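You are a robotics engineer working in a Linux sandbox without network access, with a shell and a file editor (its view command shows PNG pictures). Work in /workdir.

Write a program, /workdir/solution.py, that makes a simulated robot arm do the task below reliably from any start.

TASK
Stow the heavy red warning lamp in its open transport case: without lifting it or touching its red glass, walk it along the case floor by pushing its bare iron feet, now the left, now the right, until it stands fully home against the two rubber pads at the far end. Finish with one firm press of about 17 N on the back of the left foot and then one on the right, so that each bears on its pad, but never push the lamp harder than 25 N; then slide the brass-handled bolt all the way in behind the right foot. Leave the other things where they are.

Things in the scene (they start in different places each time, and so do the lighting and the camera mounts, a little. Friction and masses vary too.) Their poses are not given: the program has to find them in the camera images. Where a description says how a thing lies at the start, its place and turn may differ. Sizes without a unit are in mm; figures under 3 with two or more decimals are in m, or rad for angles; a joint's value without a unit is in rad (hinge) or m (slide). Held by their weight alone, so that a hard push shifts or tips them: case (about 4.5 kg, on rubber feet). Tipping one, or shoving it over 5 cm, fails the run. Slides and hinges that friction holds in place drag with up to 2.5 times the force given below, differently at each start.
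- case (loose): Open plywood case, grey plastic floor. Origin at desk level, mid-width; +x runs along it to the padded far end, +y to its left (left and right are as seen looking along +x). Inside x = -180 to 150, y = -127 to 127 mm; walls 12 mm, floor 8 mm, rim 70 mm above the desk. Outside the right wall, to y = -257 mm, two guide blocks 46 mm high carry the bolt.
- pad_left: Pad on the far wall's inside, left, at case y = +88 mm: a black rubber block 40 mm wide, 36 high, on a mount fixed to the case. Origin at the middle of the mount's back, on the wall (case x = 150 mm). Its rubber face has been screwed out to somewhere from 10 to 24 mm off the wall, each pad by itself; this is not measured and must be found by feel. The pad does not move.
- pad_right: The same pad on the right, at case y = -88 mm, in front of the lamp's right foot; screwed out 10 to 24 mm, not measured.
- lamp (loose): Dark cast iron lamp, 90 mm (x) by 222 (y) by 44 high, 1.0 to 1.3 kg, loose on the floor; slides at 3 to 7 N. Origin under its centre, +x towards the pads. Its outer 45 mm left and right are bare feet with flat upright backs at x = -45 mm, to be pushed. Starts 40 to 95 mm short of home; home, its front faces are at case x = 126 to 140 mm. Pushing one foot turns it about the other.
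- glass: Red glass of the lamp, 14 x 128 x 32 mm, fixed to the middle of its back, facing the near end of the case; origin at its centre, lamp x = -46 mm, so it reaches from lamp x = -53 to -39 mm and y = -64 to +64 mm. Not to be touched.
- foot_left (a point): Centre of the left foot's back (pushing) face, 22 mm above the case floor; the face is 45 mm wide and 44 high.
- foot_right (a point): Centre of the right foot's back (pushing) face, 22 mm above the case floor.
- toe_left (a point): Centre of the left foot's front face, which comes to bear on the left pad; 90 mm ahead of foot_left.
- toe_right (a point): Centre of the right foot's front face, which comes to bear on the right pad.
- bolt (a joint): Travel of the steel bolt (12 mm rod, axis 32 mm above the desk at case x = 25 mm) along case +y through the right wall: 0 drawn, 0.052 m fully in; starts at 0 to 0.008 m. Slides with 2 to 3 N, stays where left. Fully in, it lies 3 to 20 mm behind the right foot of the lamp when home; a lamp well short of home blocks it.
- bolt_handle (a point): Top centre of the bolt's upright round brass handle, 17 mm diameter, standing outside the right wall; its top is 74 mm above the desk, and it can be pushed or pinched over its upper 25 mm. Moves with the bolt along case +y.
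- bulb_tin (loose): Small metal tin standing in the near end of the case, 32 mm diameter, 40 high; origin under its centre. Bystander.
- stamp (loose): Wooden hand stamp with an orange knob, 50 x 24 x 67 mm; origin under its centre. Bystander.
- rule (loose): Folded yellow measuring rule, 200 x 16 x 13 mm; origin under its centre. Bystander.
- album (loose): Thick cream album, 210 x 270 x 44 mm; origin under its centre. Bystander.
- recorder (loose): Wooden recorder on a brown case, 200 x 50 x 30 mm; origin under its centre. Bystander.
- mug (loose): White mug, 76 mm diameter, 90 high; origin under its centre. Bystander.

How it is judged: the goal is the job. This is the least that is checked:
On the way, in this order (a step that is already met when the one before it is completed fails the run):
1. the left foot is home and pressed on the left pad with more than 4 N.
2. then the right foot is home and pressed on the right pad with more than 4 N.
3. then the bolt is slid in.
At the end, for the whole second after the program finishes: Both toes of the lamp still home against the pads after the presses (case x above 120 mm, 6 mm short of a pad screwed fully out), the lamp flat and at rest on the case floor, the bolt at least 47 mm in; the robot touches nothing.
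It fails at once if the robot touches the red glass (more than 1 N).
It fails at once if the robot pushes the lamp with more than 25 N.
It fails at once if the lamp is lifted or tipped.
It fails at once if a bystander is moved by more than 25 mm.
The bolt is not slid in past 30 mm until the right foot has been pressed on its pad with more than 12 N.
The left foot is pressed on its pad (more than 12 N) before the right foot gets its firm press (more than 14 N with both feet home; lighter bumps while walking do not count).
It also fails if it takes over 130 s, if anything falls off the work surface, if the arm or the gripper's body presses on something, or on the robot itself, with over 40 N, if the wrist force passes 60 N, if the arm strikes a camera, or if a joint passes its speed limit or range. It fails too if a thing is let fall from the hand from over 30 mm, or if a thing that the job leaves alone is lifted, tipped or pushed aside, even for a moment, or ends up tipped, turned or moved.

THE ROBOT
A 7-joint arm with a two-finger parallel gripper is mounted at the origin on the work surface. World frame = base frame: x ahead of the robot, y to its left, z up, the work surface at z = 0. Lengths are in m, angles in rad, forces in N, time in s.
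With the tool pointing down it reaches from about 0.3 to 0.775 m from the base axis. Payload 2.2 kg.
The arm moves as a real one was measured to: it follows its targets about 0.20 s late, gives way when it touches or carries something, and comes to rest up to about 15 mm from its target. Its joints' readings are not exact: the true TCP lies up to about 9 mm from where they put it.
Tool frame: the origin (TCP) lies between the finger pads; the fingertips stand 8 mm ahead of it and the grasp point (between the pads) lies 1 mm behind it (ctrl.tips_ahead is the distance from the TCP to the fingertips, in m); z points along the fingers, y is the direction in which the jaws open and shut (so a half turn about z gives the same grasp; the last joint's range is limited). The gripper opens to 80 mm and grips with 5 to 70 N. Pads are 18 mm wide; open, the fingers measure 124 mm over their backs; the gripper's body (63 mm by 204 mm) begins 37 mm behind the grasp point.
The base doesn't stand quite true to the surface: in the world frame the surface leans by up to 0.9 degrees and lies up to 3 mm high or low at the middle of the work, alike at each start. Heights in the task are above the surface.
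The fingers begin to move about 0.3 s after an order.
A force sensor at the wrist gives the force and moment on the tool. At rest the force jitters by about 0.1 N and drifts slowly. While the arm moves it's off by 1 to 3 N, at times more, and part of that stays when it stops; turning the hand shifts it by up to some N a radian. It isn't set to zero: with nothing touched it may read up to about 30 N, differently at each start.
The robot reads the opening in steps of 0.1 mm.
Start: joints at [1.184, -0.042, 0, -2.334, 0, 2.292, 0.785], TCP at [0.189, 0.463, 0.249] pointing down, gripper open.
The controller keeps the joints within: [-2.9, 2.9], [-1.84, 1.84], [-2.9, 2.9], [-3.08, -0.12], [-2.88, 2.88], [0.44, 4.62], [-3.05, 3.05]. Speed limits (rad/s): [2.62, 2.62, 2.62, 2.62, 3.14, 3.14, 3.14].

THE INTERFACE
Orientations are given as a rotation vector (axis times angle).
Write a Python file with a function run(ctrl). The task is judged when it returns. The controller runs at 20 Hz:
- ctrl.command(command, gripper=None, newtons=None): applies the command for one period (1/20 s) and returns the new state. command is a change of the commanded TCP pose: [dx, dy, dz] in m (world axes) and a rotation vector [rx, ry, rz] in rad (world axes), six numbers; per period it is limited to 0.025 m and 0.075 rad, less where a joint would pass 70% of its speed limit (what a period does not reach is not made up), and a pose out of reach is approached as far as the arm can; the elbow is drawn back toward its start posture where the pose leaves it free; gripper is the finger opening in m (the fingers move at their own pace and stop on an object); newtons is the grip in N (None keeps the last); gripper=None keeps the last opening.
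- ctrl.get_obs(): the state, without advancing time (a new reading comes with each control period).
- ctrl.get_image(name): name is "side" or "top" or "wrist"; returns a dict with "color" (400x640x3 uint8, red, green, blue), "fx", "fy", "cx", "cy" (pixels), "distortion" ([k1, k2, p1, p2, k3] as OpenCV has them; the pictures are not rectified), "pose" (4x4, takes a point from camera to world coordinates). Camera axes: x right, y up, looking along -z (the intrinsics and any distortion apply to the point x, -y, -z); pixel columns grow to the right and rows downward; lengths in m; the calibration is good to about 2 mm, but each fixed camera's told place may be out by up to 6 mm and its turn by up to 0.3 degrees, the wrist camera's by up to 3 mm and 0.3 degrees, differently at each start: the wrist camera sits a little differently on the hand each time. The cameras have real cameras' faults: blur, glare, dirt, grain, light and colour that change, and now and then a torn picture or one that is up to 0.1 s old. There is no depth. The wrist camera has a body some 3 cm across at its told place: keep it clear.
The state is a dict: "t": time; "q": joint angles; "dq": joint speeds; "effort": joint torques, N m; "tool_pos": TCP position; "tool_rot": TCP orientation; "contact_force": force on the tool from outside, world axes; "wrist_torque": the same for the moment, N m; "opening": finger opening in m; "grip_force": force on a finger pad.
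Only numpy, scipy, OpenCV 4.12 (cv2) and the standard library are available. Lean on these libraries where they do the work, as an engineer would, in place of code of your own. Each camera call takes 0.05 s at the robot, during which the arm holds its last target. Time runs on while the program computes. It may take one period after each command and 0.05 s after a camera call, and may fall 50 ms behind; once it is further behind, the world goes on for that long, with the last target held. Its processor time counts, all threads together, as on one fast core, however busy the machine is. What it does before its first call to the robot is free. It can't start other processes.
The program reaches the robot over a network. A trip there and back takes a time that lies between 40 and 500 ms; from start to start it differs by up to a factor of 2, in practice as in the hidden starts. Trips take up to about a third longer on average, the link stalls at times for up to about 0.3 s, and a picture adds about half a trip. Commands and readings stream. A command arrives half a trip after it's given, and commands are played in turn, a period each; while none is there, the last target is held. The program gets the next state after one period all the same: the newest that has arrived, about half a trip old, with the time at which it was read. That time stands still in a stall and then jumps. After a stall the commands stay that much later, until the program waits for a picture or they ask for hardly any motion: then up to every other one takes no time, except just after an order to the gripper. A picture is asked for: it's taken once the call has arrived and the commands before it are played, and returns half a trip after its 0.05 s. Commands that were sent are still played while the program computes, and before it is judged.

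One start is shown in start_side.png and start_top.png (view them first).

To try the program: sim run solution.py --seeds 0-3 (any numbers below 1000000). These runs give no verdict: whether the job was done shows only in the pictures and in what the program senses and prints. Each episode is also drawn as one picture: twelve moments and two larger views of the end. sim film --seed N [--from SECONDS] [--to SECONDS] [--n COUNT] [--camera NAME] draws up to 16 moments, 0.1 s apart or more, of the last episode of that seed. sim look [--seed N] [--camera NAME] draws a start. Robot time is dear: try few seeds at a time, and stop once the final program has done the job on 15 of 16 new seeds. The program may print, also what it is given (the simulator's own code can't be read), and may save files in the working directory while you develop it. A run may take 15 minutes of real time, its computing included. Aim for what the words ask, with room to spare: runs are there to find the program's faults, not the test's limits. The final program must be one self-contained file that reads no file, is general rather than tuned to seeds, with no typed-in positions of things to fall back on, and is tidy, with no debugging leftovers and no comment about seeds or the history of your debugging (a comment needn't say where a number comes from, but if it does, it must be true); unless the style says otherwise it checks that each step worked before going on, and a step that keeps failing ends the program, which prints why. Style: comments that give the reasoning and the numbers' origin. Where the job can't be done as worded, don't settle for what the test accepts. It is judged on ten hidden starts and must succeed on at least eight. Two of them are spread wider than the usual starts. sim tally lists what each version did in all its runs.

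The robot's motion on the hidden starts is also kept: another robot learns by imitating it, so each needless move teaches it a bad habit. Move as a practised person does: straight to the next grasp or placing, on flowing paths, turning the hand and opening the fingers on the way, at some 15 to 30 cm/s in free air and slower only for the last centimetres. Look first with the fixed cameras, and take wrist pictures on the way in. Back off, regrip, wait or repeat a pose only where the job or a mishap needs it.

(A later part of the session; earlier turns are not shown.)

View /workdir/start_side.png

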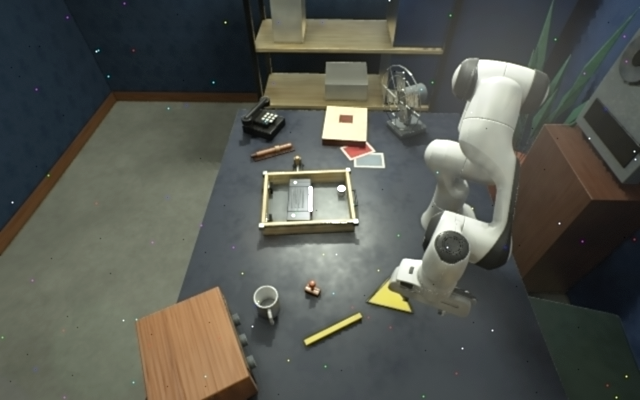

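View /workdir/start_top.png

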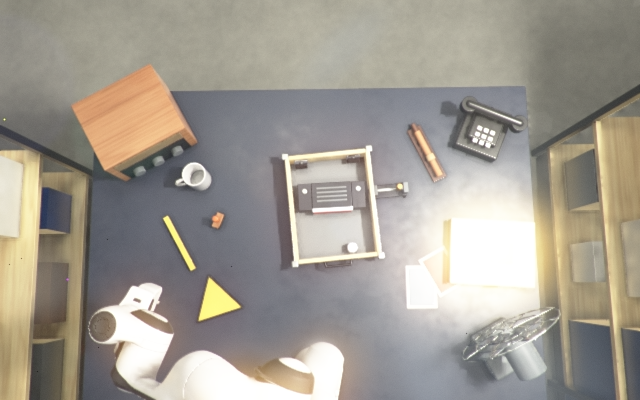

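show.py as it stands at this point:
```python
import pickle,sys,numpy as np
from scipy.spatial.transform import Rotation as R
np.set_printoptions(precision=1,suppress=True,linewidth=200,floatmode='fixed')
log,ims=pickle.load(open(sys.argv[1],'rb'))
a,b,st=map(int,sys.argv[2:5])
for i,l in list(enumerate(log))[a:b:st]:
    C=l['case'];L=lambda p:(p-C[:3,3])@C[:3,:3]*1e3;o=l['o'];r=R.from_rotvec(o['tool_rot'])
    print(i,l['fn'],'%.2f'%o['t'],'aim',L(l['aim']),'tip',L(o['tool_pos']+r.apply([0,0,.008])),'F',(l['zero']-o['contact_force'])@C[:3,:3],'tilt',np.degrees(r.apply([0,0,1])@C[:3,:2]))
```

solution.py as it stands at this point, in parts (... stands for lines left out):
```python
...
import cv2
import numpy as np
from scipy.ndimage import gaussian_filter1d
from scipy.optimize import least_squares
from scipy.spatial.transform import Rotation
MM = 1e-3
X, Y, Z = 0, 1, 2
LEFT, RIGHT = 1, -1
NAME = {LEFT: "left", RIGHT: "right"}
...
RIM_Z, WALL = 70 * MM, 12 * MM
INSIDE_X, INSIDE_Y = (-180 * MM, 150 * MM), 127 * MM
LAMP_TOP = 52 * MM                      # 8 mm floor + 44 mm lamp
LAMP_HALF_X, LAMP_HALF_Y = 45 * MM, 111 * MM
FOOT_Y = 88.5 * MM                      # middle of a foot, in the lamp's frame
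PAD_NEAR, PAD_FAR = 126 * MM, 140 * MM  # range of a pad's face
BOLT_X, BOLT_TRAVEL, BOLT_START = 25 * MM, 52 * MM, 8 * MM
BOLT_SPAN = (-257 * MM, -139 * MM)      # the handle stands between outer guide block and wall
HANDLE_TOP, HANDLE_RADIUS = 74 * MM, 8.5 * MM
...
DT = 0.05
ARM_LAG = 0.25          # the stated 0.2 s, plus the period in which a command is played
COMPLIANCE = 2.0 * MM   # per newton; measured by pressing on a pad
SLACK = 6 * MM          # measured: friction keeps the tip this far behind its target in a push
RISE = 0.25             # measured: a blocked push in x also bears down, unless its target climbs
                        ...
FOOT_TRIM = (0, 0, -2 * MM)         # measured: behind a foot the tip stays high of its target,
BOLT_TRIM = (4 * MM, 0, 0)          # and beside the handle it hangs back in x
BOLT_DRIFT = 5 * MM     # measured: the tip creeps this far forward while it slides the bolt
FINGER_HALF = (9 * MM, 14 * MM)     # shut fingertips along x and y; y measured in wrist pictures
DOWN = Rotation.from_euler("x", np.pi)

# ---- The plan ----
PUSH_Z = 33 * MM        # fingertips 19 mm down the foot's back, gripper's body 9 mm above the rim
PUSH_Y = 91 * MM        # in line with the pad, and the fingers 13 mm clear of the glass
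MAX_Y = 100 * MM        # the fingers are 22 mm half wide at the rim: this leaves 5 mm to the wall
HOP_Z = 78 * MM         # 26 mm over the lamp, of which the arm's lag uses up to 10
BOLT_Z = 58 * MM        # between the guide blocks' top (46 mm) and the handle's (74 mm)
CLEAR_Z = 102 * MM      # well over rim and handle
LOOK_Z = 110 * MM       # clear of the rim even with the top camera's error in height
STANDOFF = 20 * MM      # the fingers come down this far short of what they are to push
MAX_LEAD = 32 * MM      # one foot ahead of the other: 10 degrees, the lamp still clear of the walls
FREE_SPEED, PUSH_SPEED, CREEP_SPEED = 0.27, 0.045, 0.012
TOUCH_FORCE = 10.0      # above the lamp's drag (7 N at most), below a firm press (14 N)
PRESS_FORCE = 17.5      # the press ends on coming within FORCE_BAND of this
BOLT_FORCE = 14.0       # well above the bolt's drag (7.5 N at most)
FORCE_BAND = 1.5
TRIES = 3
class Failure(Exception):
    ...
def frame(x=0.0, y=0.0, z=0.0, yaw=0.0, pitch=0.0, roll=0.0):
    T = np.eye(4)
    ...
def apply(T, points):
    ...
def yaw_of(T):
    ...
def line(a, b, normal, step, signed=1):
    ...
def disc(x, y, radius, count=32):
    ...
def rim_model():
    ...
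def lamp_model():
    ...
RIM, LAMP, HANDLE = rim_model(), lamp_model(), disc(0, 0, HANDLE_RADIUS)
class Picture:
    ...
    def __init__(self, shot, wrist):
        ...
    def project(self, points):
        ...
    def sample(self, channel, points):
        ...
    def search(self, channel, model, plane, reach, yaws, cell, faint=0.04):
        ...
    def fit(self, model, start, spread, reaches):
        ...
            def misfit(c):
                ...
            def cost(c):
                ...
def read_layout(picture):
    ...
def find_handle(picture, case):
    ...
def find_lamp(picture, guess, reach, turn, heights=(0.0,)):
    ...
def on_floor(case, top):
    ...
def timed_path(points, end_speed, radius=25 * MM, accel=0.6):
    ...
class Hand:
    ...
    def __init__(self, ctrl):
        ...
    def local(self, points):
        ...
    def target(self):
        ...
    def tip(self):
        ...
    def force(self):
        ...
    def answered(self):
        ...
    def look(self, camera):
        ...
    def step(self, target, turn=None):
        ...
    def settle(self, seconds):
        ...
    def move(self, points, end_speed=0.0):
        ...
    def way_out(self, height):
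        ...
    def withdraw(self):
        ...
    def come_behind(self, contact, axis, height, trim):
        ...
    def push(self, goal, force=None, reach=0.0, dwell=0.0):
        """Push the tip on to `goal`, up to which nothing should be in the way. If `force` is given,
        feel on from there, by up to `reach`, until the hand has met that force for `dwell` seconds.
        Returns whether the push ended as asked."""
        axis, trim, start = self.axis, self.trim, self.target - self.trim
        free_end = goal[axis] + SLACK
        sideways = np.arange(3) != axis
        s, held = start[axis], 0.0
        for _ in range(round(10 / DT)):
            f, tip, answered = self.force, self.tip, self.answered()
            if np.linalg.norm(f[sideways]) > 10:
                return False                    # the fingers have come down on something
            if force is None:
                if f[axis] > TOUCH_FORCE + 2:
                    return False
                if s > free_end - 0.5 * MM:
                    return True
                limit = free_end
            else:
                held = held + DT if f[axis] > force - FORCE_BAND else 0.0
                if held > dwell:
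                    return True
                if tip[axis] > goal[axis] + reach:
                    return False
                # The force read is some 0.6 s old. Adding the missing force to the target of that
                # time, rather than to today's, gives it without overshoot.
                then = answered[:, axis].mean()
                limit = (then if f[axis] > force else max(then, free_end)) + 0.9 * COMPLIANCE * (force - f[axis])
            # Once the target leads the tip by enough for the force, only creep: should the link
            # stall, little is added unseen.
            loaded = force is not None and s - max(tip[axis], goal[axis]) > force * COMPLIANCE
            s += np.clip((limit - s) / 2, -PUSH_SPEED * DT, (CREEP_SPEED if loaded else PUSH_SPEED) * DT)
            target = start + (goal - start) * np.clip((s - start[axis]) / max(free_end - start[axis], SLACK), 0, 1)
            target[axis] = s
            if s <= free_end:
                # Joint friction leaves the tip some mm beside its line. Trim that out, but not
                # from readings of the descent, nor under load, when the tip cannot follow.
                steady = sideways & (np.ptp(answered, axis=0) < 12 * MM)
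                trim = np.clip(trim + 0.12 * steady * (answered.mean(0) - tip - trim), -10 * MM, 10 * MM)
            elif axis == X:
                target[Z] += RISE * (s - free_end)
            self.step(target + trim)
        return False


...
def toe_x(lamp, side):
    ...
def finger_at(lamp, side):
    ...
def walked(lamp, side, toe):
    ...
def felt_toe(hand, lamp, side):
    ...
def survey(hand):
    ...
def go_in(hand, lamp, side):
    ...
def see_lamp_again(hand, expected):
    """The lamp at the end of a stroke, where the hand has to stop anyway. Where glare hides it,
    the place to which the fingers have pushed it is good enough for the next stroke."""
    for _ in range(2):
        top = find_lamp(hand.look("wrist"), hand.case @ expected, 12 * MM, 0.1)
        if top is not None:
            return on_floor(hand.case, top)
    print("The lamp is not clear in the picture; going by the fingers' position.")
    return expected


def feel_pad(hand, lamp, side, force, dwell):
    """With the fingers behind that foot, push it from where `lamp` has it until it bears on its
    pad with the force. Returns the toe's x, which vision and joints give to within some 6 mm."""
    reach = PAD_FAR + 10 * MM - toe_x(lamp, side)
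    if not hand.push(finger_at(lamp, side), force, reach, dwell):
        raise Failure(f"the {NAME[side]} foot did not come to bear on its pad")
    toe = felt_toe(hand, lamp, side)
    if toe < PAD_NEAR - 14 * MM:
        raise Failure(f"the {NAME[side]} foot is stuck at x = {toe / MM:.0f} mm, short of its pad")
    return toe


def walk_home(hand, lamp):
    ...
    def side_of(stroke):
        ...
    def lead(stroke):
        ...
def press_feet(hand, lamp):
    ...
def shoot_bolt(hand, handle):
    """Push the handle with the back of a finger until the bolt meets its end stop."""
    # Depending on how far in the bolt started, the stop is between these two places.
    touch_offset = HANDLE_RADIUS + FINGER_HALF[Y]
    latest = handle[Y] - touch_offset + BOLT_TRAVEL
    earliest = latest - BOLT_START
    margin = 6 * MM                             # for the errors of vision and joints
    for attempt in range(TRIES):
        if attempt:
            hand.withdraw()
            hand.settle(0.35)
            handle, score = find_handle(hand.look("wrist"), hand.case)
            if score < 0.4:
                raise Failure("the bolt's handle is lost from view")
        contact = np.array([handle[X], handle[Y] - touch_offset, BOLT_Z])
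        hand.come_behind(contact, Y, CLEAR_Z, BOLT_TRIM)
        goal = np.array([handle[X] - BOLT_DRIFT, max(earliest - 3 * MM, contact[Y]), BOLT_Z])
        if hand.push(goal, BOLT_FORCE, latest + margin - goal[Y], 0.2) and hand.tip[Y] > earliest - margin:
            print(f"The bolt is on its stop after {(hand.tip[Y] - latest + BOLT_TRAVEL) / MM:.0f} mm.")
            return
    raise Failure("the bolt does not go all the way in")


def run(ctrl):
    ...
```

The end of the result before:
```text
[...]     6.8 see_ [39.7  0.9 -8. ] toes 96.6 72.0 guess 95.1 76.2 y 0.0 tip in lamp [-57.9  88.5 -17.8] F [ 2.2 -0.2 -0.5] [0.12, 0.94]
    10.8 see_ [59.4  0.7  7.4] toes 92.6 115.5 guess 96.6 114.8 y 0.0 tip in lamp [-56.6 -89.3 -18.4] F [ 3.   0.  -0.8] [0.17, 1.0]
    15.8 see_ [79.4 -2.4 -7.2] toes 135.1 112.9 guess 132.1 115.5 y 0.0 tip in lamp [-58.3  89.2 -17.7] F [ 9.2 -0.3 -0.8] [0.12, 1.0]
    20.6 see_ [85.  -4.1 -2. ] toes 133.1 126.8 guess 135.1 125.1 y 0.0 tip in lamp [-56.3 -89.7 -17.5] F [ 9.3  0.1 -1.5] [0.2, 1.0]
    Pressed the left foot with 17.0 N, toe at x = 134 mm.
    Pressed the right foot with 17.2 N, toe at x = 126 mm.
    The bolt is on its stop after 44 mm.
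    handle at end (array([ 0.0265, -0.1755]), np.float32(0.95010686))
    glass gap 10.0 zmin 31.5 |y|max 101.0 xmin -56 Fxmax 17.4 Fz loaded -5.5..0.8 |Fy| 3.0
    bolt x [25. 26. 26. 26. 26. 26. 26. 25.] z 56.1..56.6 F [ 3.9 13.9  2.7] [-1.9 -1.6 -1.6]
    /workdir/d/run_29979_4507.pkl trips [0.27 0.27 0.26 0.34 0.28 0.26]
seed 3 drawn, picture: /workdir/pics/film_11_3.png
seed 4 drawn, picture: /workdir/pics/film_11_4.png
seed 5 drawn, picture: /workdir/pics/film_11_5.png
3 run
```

```bash
cd /workdir; python3 - <<'E'
s=open('solution.py').read()
def rep(a,b):
    global s
    assert s.count(a)==1,a
    s=s.replace(a,b)
rep("PUSH_Y = 91 * MM        # in line with the pad, and the fingers 13 mm clear of the glass","PUSH_Y = 93 * MM        # in line with the pad, and the fingers 15 mm clear of the glass")
rep("margin = 6 * MM ","margin = 9 * MM ")
rep("going by the fingers' position.","going by where it was pushed.")
rep("to within some 6 mm","to within a few mm")
open('solution.py','w').write(s)
E
(cat solution.py rec.py; echo '
_sb=shoot_bolt
def shoot_bolt(h,x): _sb(h,x+np.array([-.022,0]))') > dbg.py; sim run dbg.py --seeds 6; sim film --seed 6 --from 1 --to 16 --n 16 --camera wrist
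```

```text
seed 6: ran (43.73 s, 0.28 s of it while the program computed)
  peaks (forces smoothed over 0.04 s; joint_speed as a share of its limit): {'wrist_N': 17.54, 'joint_speed': 0.18}
  printed:
    0.3 read [498.4 138.    3.1  -4.2] [29.4 -5.1 52.   4.2] [  26.5 -222. ] 1.02 [0.96, 0.8, 0.75, 0.43, 0.8]
    3.4 go_i [506.7 139.4  10.7  -5.5] [0.42, 0.51, 0.62, 0.69, 0.65, 0.96]
    6.2 see_ [39.5 -0.4 -8.5] toes 97.0 71.0 guess 98.1 80.7 y -2.1 tip in lamp [-55.8  88.8 -18.1] F [ 2.8  0.6 -1.3] [0.12, 0.86]
    10.4 see_ [58.9  2.7  6.2] toes 94.1 113.2 guess 97.0 115.0 y 0.0 tip in lamp [-55.2 -93.3 -18.3] F [ 2.7 -0.1 -1.1] [0.22, 0.91]
    15.9 see_ [76.2  0.3 -8.8] toes 134.2 107.1 guess 133.9 113.2 y 0.0 tip in lamp [-56.2  90.7 -17.8] F [9.4 0.3 0.7] [0.12, 0.88]
    20.9 see_ [86.8  1.6 -0.6] toes 132.7 130.8 guess 134.2 131.4 y 0.0 tip in lamp [-54.4 -94.5 -17.2] F [ 9.5  1.4 -1.2] [0.22, 0.97]
    Pressed the left foot with 16.6 N, toe at x = 136 mm.
    Pressed the right foot with 16.8 N, toe at x = 131 mm.
    The bolt is on its stop after 48 mm.
    handle at end (array([ 0.0295, -0.177 ]), np.float32(0.8868427))
    glass gap 10.0 zmin 31.4 |y|max 101.0 xmin -56 Fxmax 17.1 Fz loaded -6.8..1.2 |Fy| 3.3
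    bolt x [ 6.  6.  3.  3.  6. 29. 30. 30. 30. 30. 30. 30.] z 53.0..56.7 F [ 4.3 13.6  2.2] [-1.2 -0.9 -4.3]
    /workdir/d/run_29148_3997.pkl trips [0.35 0.23 0.23 0.33 0.3  0.27 0.27]
seed 6 drawn, picture: /workdir/pics/film_12_6.png
1 run
picture: /workdir/pics/part_0_6.png
```

View /workdir/pics/part_0_6.png

View /workdir/pics/film_12_6.png

```bash
cd /workdir; python3 show.py d/run_29148_3997.pkl 0 100 4; python3 show.py d/run_29148_3997.pkl 200 310 4; sed -n '/^# ======================= The job/,$p' solution.py
```

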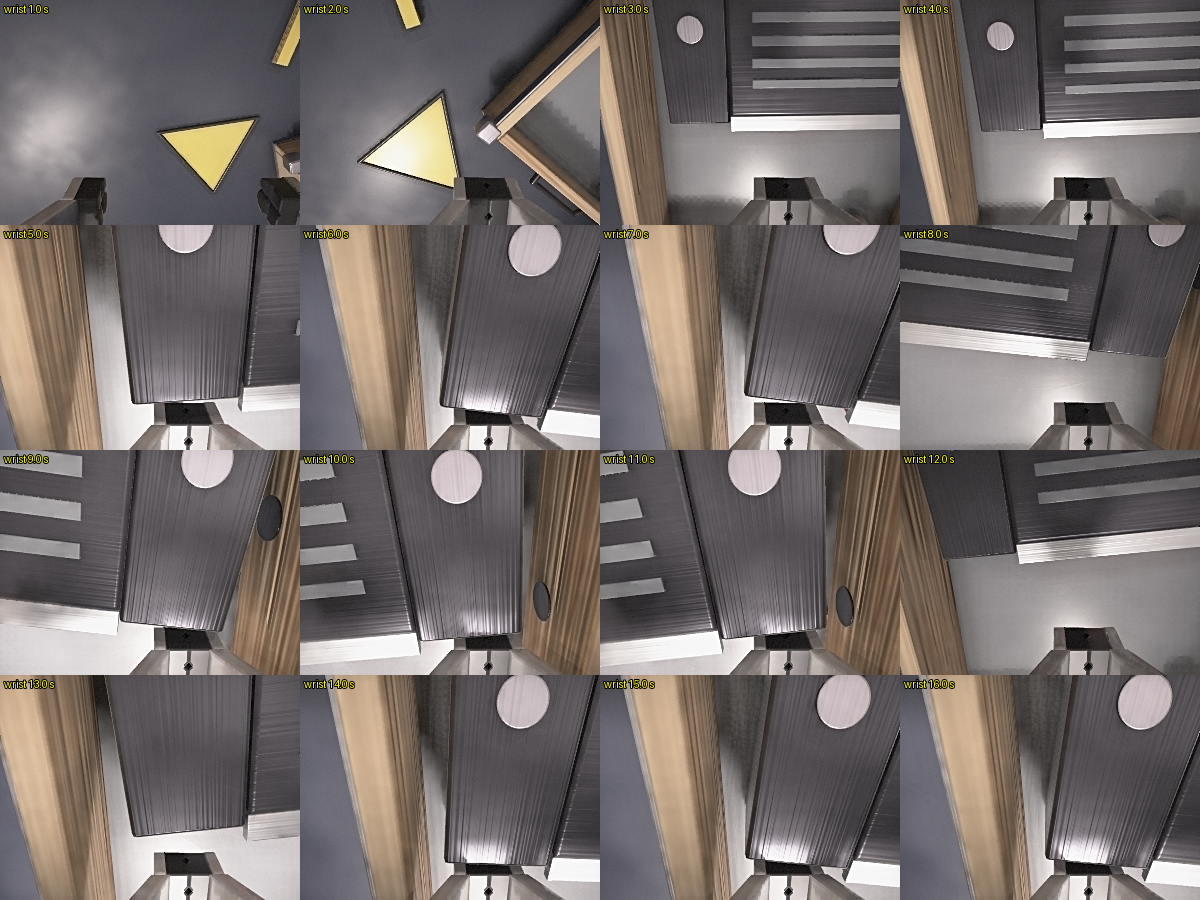

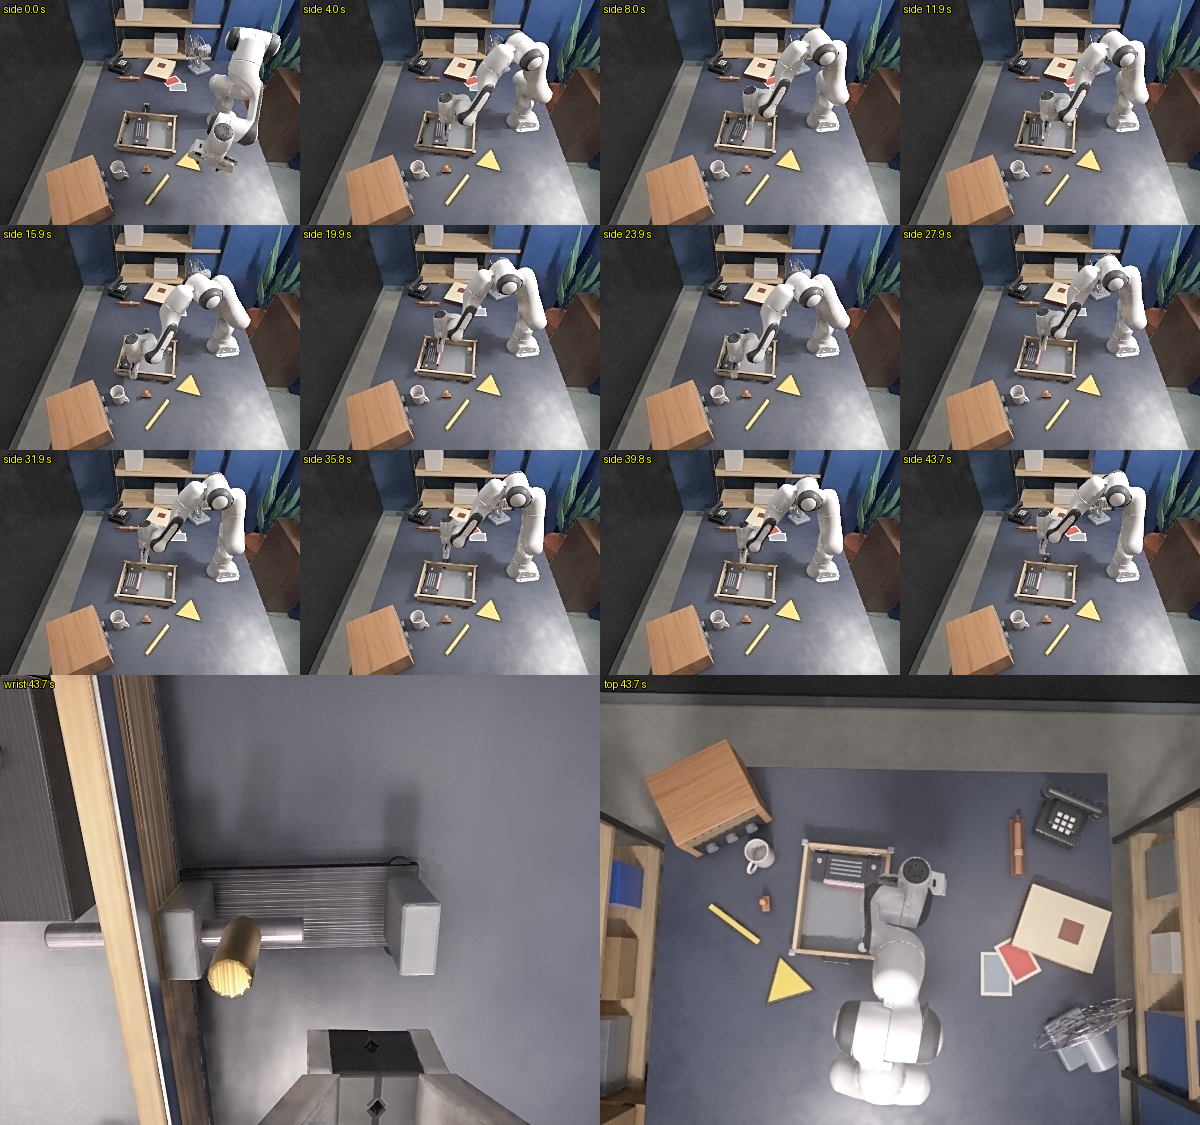

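```text
0 move 0.47 aim [-332.0  301.3  238.2] tip [-332.7  301.8  238.5] F [ 0.2 -0.1  0.0] tilt [0.0 0.0]
4 move 0.67 aim [-319.2  290.8  233.1] tip [-332.7  301.8  238.5] F [-0.0  0.1 -0.1] tilt [0.0 0.0]
8 move 0.87 aim [-288.9  266.1  221.1] tip [-332.0  301.5  238.3] F [ 0.1 -0.4 -0.6] tilt [-0.0  0.0]
12 move 0.95 aim [-249.5  233.9  205.5] tip [-329.2  299.5  237.3] F [ 1.3 -1.6  0.4] tilt [-0.1 -0.1]
16 move 1.27 aim [-210.1  201.7  189.9] tip [-291.5  272.0  221.8] F [-2.1  1.9 -0.4] tilt [-0.6 -1.0]
20 move 1.47 aim [-170.7  169.5  174.2] tip [-281.4  263.8  216.8] F [ 1.2 -1.5 -0.7] tilt [-0.6 -1.0]
24 move 1.66 aim [-131.3  137.3  158.6] tip [-254.0  242.0  205.9] F [ 2.2  0.0 -0.8] tilt [-0.7 -0.8]
28 move 1.87 aim [-91.9 105.1 143.0] tip [-209.0  202.8  192.1] F [ 0.5  0.5 -0.4] tilt [-0.8 -0.5]
32 move 2.06 aim [-52.5  73.0 127.3] tip [-172.3  169.2  179.5] F [0.5 0.6 0.3] tilt [-0.7 -0.4]
36 move 2.26 aim [-22.3  48.3 115.4] tip [-135.5  135.3  164.4] F [0.2 0.3 0.1] tilt [-0.3 -0.6]
40 move 2.44 aim [ -9.4  37.8 110.3] tip [-104.1  102.7  149.5] F [0.4 1.6 0.1] tilt [-0.2 -0.6]
44 settle 2.67 aim [ -8.8  37.3 110.0] tip [-63.3  66.7 134.0] F [-0.9 -0.1 -0.9] tilt [-0.3 -0.4]
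48 settle 2.87 aim [ -8.8  37.3 110.0] tip [-32.5  41.2 121.4] F [0.0 1.9 0.5] tilt [-0.4 -0.5]
52 move 3.62 aim [-24.0  43.9  97.9] tip [-23.2  30.4 103.0] F [-0.7  1.2 -0.0] tilt [-0.7 -0.6]
56 move 3.82 aim [-41.8  69.4  85.1] tip [-23.3  30.5 103.0] F [-0.8  1.6  0.1] tilt [-0.7 -0.6]
60 move 4.04 aim [-51.6  83.5  64.0] tip [-27.4  39.6 100.8] F [-0.9  1.8  0.1] tilt [-0.7 -0.4]
64 move 4.23 aim [-50.9  84.4  36.4] tip [-38.1  60.5  92.2] F [-1.0  0.6 -0.5] tilt [-0.8 -0.1]
68 move 4.44 aim [-42.2  84.4  31.0] tip [-51.6  81.0  72.6] F [ 1.0 -0.9 -0.8] tilt [-0.7 -0.2]
72 push 4.62 aim [-33.2  86.4  31.0] tip [-55.4  82.3  48.9] F [ 0.2 -0.3  0.3] tilt [-0.6 -0.6]
76 push 4.84 aim [-24.2  89.7  31.0] tip [-51.7  78.2  31.6] F [0.1 0.1 0.9] tilt [-0.7 -1.0]
80 push 5.01 aim [-15.2  93.5  31.3] tip [-41.4  80.0  32.6] F [-0.4  0.1 -0.0] tilt [-0.1 -0.5]
84 push 5.24 aim [-6.2 95.8 31.0] tip [-31.0  84.3  33.8] F [ 2.2  1.7 -0.7] tilt [ 0.3 -0.0]
88 push 5.44 aim [ 2.6 97.5 30.7] tip [-23.9  88.0  33.9] F [ 1.2  0.2 -0.3] tilt [0.2 0.1]
92 settle 5.64 aim [ 4.4 97.7 30.5] tip [-15.9  91.5  34.0] F [ 2.1 -0.0 -0.9] tilt [0.0 0.2]
96 settle 5.84 aim [ 4.4 97.7 30.5] tip [-7.7 94.2 34.0] F [ 2.5  0.6 -1.2] tilt [-0.0  0.4]
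200 move 11.89 aim [-25.5  81.0  74.4] tip [-20.9  -1.5  76.5] F [ 0.8  0.7 -1.4] tilt [0.1 0.9]
204 move 12.09 aim [-26.4  90.2  55.1] tip [-29.5  48.3  81.2] F [ 0.2 -1.1 -0.9] tilt [0.2 1.1]
208 move 12.22 aim [-23.7  90.3  32.7] tip [-31.9  70.6  81.1] F [ 0.4 -1.7 -0.8] tilt [0.2 1.1]
212 push 12.48 aim [-14.1  90.5  31.0] tip [-34.3  85.8  64.8] F [-0.3 -0.9  0.7] tilt [-0.6  0.6]
216 push 12.68 aim [-5.1 92.2 31.0] tip [-34.1  86.2  47.1] F [1.0 0.7 0.8] tilt [-1.2  0.3]
220 push 12.88 aim [ 3.9 94.4 31.0] tip [-30.3  86.5  35.2] F [1.5 0.1 1.4] tilt [-1.3  0.2]
224 push 13.08 aim [12.9 96.1 30.9] tip [-19.2  88.6  33.2] F [-1.3  0.8  1.3] tilt [-0.8  0.4]
228 push 13.29 aim [21.9 97.0 30.7] tip [-8.6 92.1 33.9] F [-0.2  1.3  1.2] tilt [-0.1  0.7]
232 push 13.49 aim [30.9 97.3 31.1] tip [-2.0 94.6 33.9] F [1.7 0.1 0.5] tilt [-0.1  0.6]
236 push 13.68 aim [39.9 97.3 33.4] tip [ 5.2 96.8 33.9] F [1.3 0.5 0.0] tilt [-0.1  0.6]
240 push 13.89 aim [43.9 97.3 34.4] tip [14.5 98.6 33.9] F [ 1.9  0.4 -0.6] tilt [-0.1  0.6]
244 push 14.08 aim [45.3 97.3 34.7] tip [22.6 99.1 34.0] F [ 2.1 -0.5  2.0] tilt [-0.2  0.5]
248 push 14.28 aim [51.0 97.3 36.1] tip [30.7 98.9 34.1] F [1.4 0.1 1.4] tilt [-0.2  0.5]
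252 push 14.48 aim [55.0 97.3 37.1] tip [34.0 98.8 34.0] F [ 2.7 -0.6  0.8] tilt [-0.3  0.4]
256 push 14.59 aim [57.4 97.3 37.7] tip [34.0 98.8 34.1] F [ 3.0 -0.3  0.8] tilt [-0.4  0.4]
260 push 14.89 aim [59.8 97.3 38.3] tip [34.4 98.7 34.1] F [7.3 0.1 0.6] tilt [-1.0  0.0]
264 push 15.07 aim [59.8 97.3 38.3] tip [34.4 98.6 34.1] F [7.8 0.4 0.7] tilt [-1.3 -0.1]
268 push 15.29 aim [61.0 97.3 38.6] tip [34.5 98.6 34.2] F [9.1 0.4 0.6] tilt [-1.6 -0.3]
272 move 16.03 aim [57.8 97.4 38.3] tip [34.6 98.5 34.2] F [9.8 0.3 0.6] tilt [-1.9 -0.4]
276 move 16.23 aim [35.7 98.0 36.2] tip [34.6 98.5 34.2] F [9.8 0.4 0.5] tilt [-1.9 -0.4]
280 move 16.43 aim [17.9 98.5 46.2] tip [34.4 98.5 34.1] F [ 8.2 -0.1 -0.4] tilt [-1.9 -0.5]
284 move 16.63 aim [11.7 95.0 69.4] tip [33.4 98.8 33.4] F [-0.8  1.0  0.6] tilt [-1.7 -0.3]
288 move 16.81 aim [ 7.3 74.1 78.0] tip [27.1 99.5 34.3] F [-0.0 -0.0  2.4] tilt [-1.3 -0.2]
292 move 17.02 aim [ 1.5 30.2 78.0] tip [ 21.9 100.7  53.3] F [1.1 1.8 0.9] tilt [-0.4  0.3]
296 move 17.23 aim [ -5.4 -22.3  78.0] tip [16.4 84.8 70.0] F [ 0.3 -0.8  0.3] tilt [0.0 0.2]
300 move 17.43 aim [-10.9 -63.5  77.9] tip [11.0 50.9 71.4] F [ 0.2 -0.3  1.5] tilt [-0.8 -0.5]
304 move 17.62 aim [-13.4 -82.1  67.3] tip [ 7.0 14.6 69.8] F [ 0.1 -0.7  2.2] tilt [-1.0 -0.8]
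308 move 17.83 aim [-13.1 -84.7  41.1] tip [  1.8 -40.2  68.6] F [-0.1  0.6  0.8] tilt [-1.1 -1.0]
# ======================= The job =======================

def toe_x(lamp, side):
    return apply(lamp, [LAMP_HALF_X, side * FOOT_Y, 0])[X]


def finger_at(lamp, side):
    """Where the tip is when it touches that foot's back; a turned foot meets the fingers' corner."""
    x, y, _ = apply(lamp, [-LAMP_HALF_X, side * PUSH_Y, 0])
    x -= FINGER_HALF[X] + FINGER_HALF[Y] * abs(np.sin(yaw_of(lamp)))
    return np.array([x, np.clip(y, -MAX_Y, MAX_Y), PUSH_Z])


def walked(lamp, side, toe):
    """The lamp after one toe has gone to x = `toe`, turning about the other. The fingers' grip on
    the foot can also steer it a few mm towards the case's centre line."""
    other = toe_x(lamp, -side)
    yaw = np.arcsin(side * (other - toe) / (2 * FOOT_Y))
    y = lamp[Y, 3] - np.clip(lamp[Y, 3], -3 * MM, 3 * MM)
    return frame((toe + other) / 2 - LAMP_HALF_X * np.cos(yaw), y, LAMP_TOP, yaw)


def felt_toe(hand, lamp, side):
    """Where that toe is, going by the fingers that touch its foot; `lamp` need only be near."""
    return toe_x(lamp, side) + hand.tip[X] - finger_at(lamp, side)[X]


def survey(hand):
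    """Find the case, and return the lamp and the bolt's handle. A poor picture is taken again."""
    layouts = []
    for _ in range(TRIES):
        layouts.append(read_layout(hand.look("top")))
        if layouts[-1][-1] > 0.8:
            break
    hand.case, lamp, handle, match = max(layouts, key=lambda layout: layout[-1])
    if match < 0.5:
        raise Failure("the top camera does not show the case with its lamp and bolt")
    return lamp, handle


def go_in(hand, lamp, side):
    """Fly in towards that foot and shift the case frame so that the lamp is where the wrist
    camera sees it. The errors of top camera and joints add up to some 20 mm; those of the joints
    change with height, hence a picture from low down."""
    # From here the camera, 72 mm ahead of the fingers, sees that foot and all the ribs.
    hand.move([np.r_[apply(lamp, [-35 * MM, side * 55 * MM - 10 * MM, 0])[:2], LOOK_Z]])
    hand.settle(0.35)
    for _ in range(TRIES):
        top = find_lamp(hand.look("wrist"), hand.case @ lamp, 28 * MM, 0.025, np.arange(-12, 13, 6) * MM)
        if top is not None:
            hand.case = frame(*top[:3, 3], yaw_of(top)) @ np.linalg.inv(lamp)
            return
    raise Failure("the wrist camera does not show the lamp")


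def see_lamp_again(hand, expected):
    """The lamp at the end of a stroke, where the hand has to stop anyway. Where glare hides it,
    the place to which the fingers have pushed it is good enough for the next stroke."""
    for _ in range(2):
        top = find_lamp(hand.look("wrist"), hand.case @ expected, 12 * MM, 0.1)
        if top is not None:
            return on_floor(hand.case, top)
    print("The lamp is not clear in the picture; going by where it was pushed.")
    return expected


def feel_pad(hand, lamp, side, force, dwell):
    """With the fingers behind that foot, push it from where `lamp` has it until it bears on its
    pad with the force. Returns the toe's x, which vision and joints give to within a few mm."""
    reach = PAD_FAR + 10 * MM - toe_x(lamp, side)
    if not hand.push(finger_at(lamp, side), force, reach, dwell):
        raise Failure(f"the {NAME[side]} foot did not come to bear on its pad")
    toe = felt_toe(hand, lamp, side)
    if toe < PAD_NEAR - 14 * MM:
        raise Failure(f"the {NAME[side]} foot is stuck at x = {toe / MM:.0f} mm, short of its pad")
    return toe


def walk_home(hand, lamp):
    """Equal alternate strokes, as few as MAX_LEAD allows, ending with the left foot touching its
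    pad and then the right. Strokes are counted down: number 1 brings the left foot home."""
    home = (PAD_NEAR + PAD_FAR) / 2

    def side_of(stroke):
        return LEFT if stroke % 2 else RIGHT

    def lead(stroke):
        return (home - toe_x(lamp, -side_of(stroke))) / stroke

    strokes = 1
    while lead(strokes) > MAX_LEAD:
        strokes += 1
    go_in(hand, lamp, side_of(strokes))
    for stroke in range(strokes, -1, -1):
        side = side_of(stroke)
        hand.come_behind(finger_at(lamp, side), X, HOP_Z, FOOT_TRIM)
        if stroke > 1:
            toe = toe_x(lamp, -side) + lead(stroke)
            if not hand.push(finger_at(walked(lamp, side, toe), side)):
                raise Failure(f"something blocks the {NAME[side]} foot")
            hand.settle(ARM_LAG)
        else:
            # Briskly to just short of the nearest that the pad can be, and on by feel.
            toe = feel_pad(hand, walked(lamp, side, PAD_NEAR - 4 * MM), side, TOUCH_FORCE, 0.1)
        lamp = see_lamp_again(hand, walked(lamp, side, toe))
        if toe_x(lamp, side) < toe - 12 * MM:
            raise Failure(f"the {NAME[side]} foot did not follow the fingers")
    return lamp


def press_feet(hand, lamp):
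    for side in (LEFT, RIGHT):
        hand.come_behind(finger_at(lamp, side), X, HOP_Z, FOOT_TRIM)
        toe = feel_pad(hand, lamp, side, PRESS_FORCE, 0.3)
        print(f"Pressed the {NAME[side]} foot with {hand.force[X]:.1f} N, toe at x = {toe / MM:.0f} mm.")


def shoot_bolt(hand, handle):
    """Push the handle with the back of a finger until the bolt meets its end stop."""
    # Depending on how far in the bolt started, the stop is between these two places.
    touch_offset = HANDLE_RADIUS + FINGER_HALF[Y]
    latest = handle[Y] - touch_offset + BOLT_TRAVEL
    earliest = latest - BOLT_START
    margin = 9 * MM                             # for the errors of vision and joints
    for attempt in range(TRIES):
        if attempt:
            hand.withdraw()
            hand.settle(0.35)
            handle, score = find_handle(hand.look("wrist"), hand.case)
            if score < 0.4:
                raise Failure("the bolt's handle is lost from view")
        contact = np.array([handle[X], handle[Y] - touch_offset, BOLT_Z])
        hand.come_behind(contact, Y, CLEAR_Z, BOLT_TRIM)
        goal = np.array([handle[X] - BOLT_DRIFT, max(earliest - 3 * MM, contact[Y]), BOLT_Z])
        if hand.push(goal, BOLT_FORCE, latest + margin - goal[Y], 0.2) and hand.tip[Y] > earliest - margin:
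            print(f"The bolt is on its stop after {(hand.tip[Y] - latest + BOLT_TRAVEL) / MM:.0f} mm.")
            return
    raise Failure("the bolt does not go all the way in")


def run(ctrl):
    hand = Hand(ctrl)
    try:
        lamp, handle = survey(hand)
        press_feet(hand, walk_home(hand, lamp))
        shoot_bolt(hand, handle)
    except Failure as failure:
        print(f"Stopped: {failure}.")
    hand.withdraw()
```

```bash
cd /workdir; python3 - <<'E'
s=open('solution.py').read()
def rep(a,b):
    global s
    assert s.count(a)==1,a
    s=s.replace(a,b)
rep('''            hand.case = frame(*top[:3, 3], yaw_of(top)) @ np.linalg.inv(lamp)
            return
''','''            # The case keeps its heading, which its long rim gives better than the lamp does.
            hand.case = frame(*top[:3, 3] - apply(hand.case, lamp[:3, 3])) @ hand.case
            return on_floor(hand.case, top)
''')
rep("    go_in(hand, lamp, side_of","    lamp = go_in(hand, lamp, side_of")
rep('''change with height, hence a picture from low down."""''','''change with height, hence a picture from low down. Returns the lamp as seen."""''')
rep("# The force read is some 0.6 s old. Adding the missing force to the target of that\n                # time, rather than to today's, gives it without overshoot.","# The force read answers to a target some 0.6 s old. Adding the missing force to\n                # that target, rather than to the present one, gives it without overshoot.")
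open('solution.py','w').write(s)
E
sim run solution.py --seeds 1000-1003
```

```text
seed 1000: ran (37.86 s, 0.21 s of it while the program computed)
  peaks (forces smoothed over 0.04 s; joint_speed as a share of its limit): {'wrist_N': 18.38, 'joint_speed': 0.19}
  printed:
    Pressed the left foot with 16.9 N, toe at x = 125 mm.
    Pressed the right foot with 17.8 N, toe at x = 129 mm.
    The bolt is on its stop after 49 mm.
seed 1001: ran (39.02 s, 0.28 s of it while the program computed)
  peaks (forces smoothed over 0.04 s; joint_speed as a share of its limit): {'wrist_N': 17.49, 'joint_speed': 0.21}
  printed:
    Pressed the left foot with 17.1 N, toe at x = 136 mm.
    Pressed the right foot with 17.1 N, toe at x = 133 mm.
    The bolt is on its stop after 45 mm.
seed 1002: ran (38.21 s, 0.23 s of it while the program computed)
  peaks (forces smoothed over 0.04 s; joint_speed as a share of its limit): {'wrist_N': 17.39, 'joint_speed': 0.2}
  printed:
    Pressed the left foot with 17.1 N, toe at x = 127 mm.
    Pressed the right foot with 16.6 N, toe at x = 135 mm.
    The bolt is on its stop after 45 mm.
seed 1003: ran (37.2 s, 0.23 s of it while the program computed)
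  peaks (forces smoothed over 0.04 s; joint_speed as a share of its limit): {'wrist_N': 17.71, 'joint_speed': 0.21}
  printed:
    Pressed the left foot with 16.5 N, toe at x = 131 mm.
    Pressed the right foot with 17.0 N, toe at x = 135 mm.
    The bolt is on its stop after 46 mm.
seed 1000 drawn, picture: /workdir/pics/film_16_1000.png
seed 1001 drawn, picture: /workdir/pics/film_16_1001.png
seed 1002 drawn, picture: /workdir/pics/film_16_1002.png
seed 1003 drawn, picture: /workdir/pics/film_16_1003.png
4 run
```

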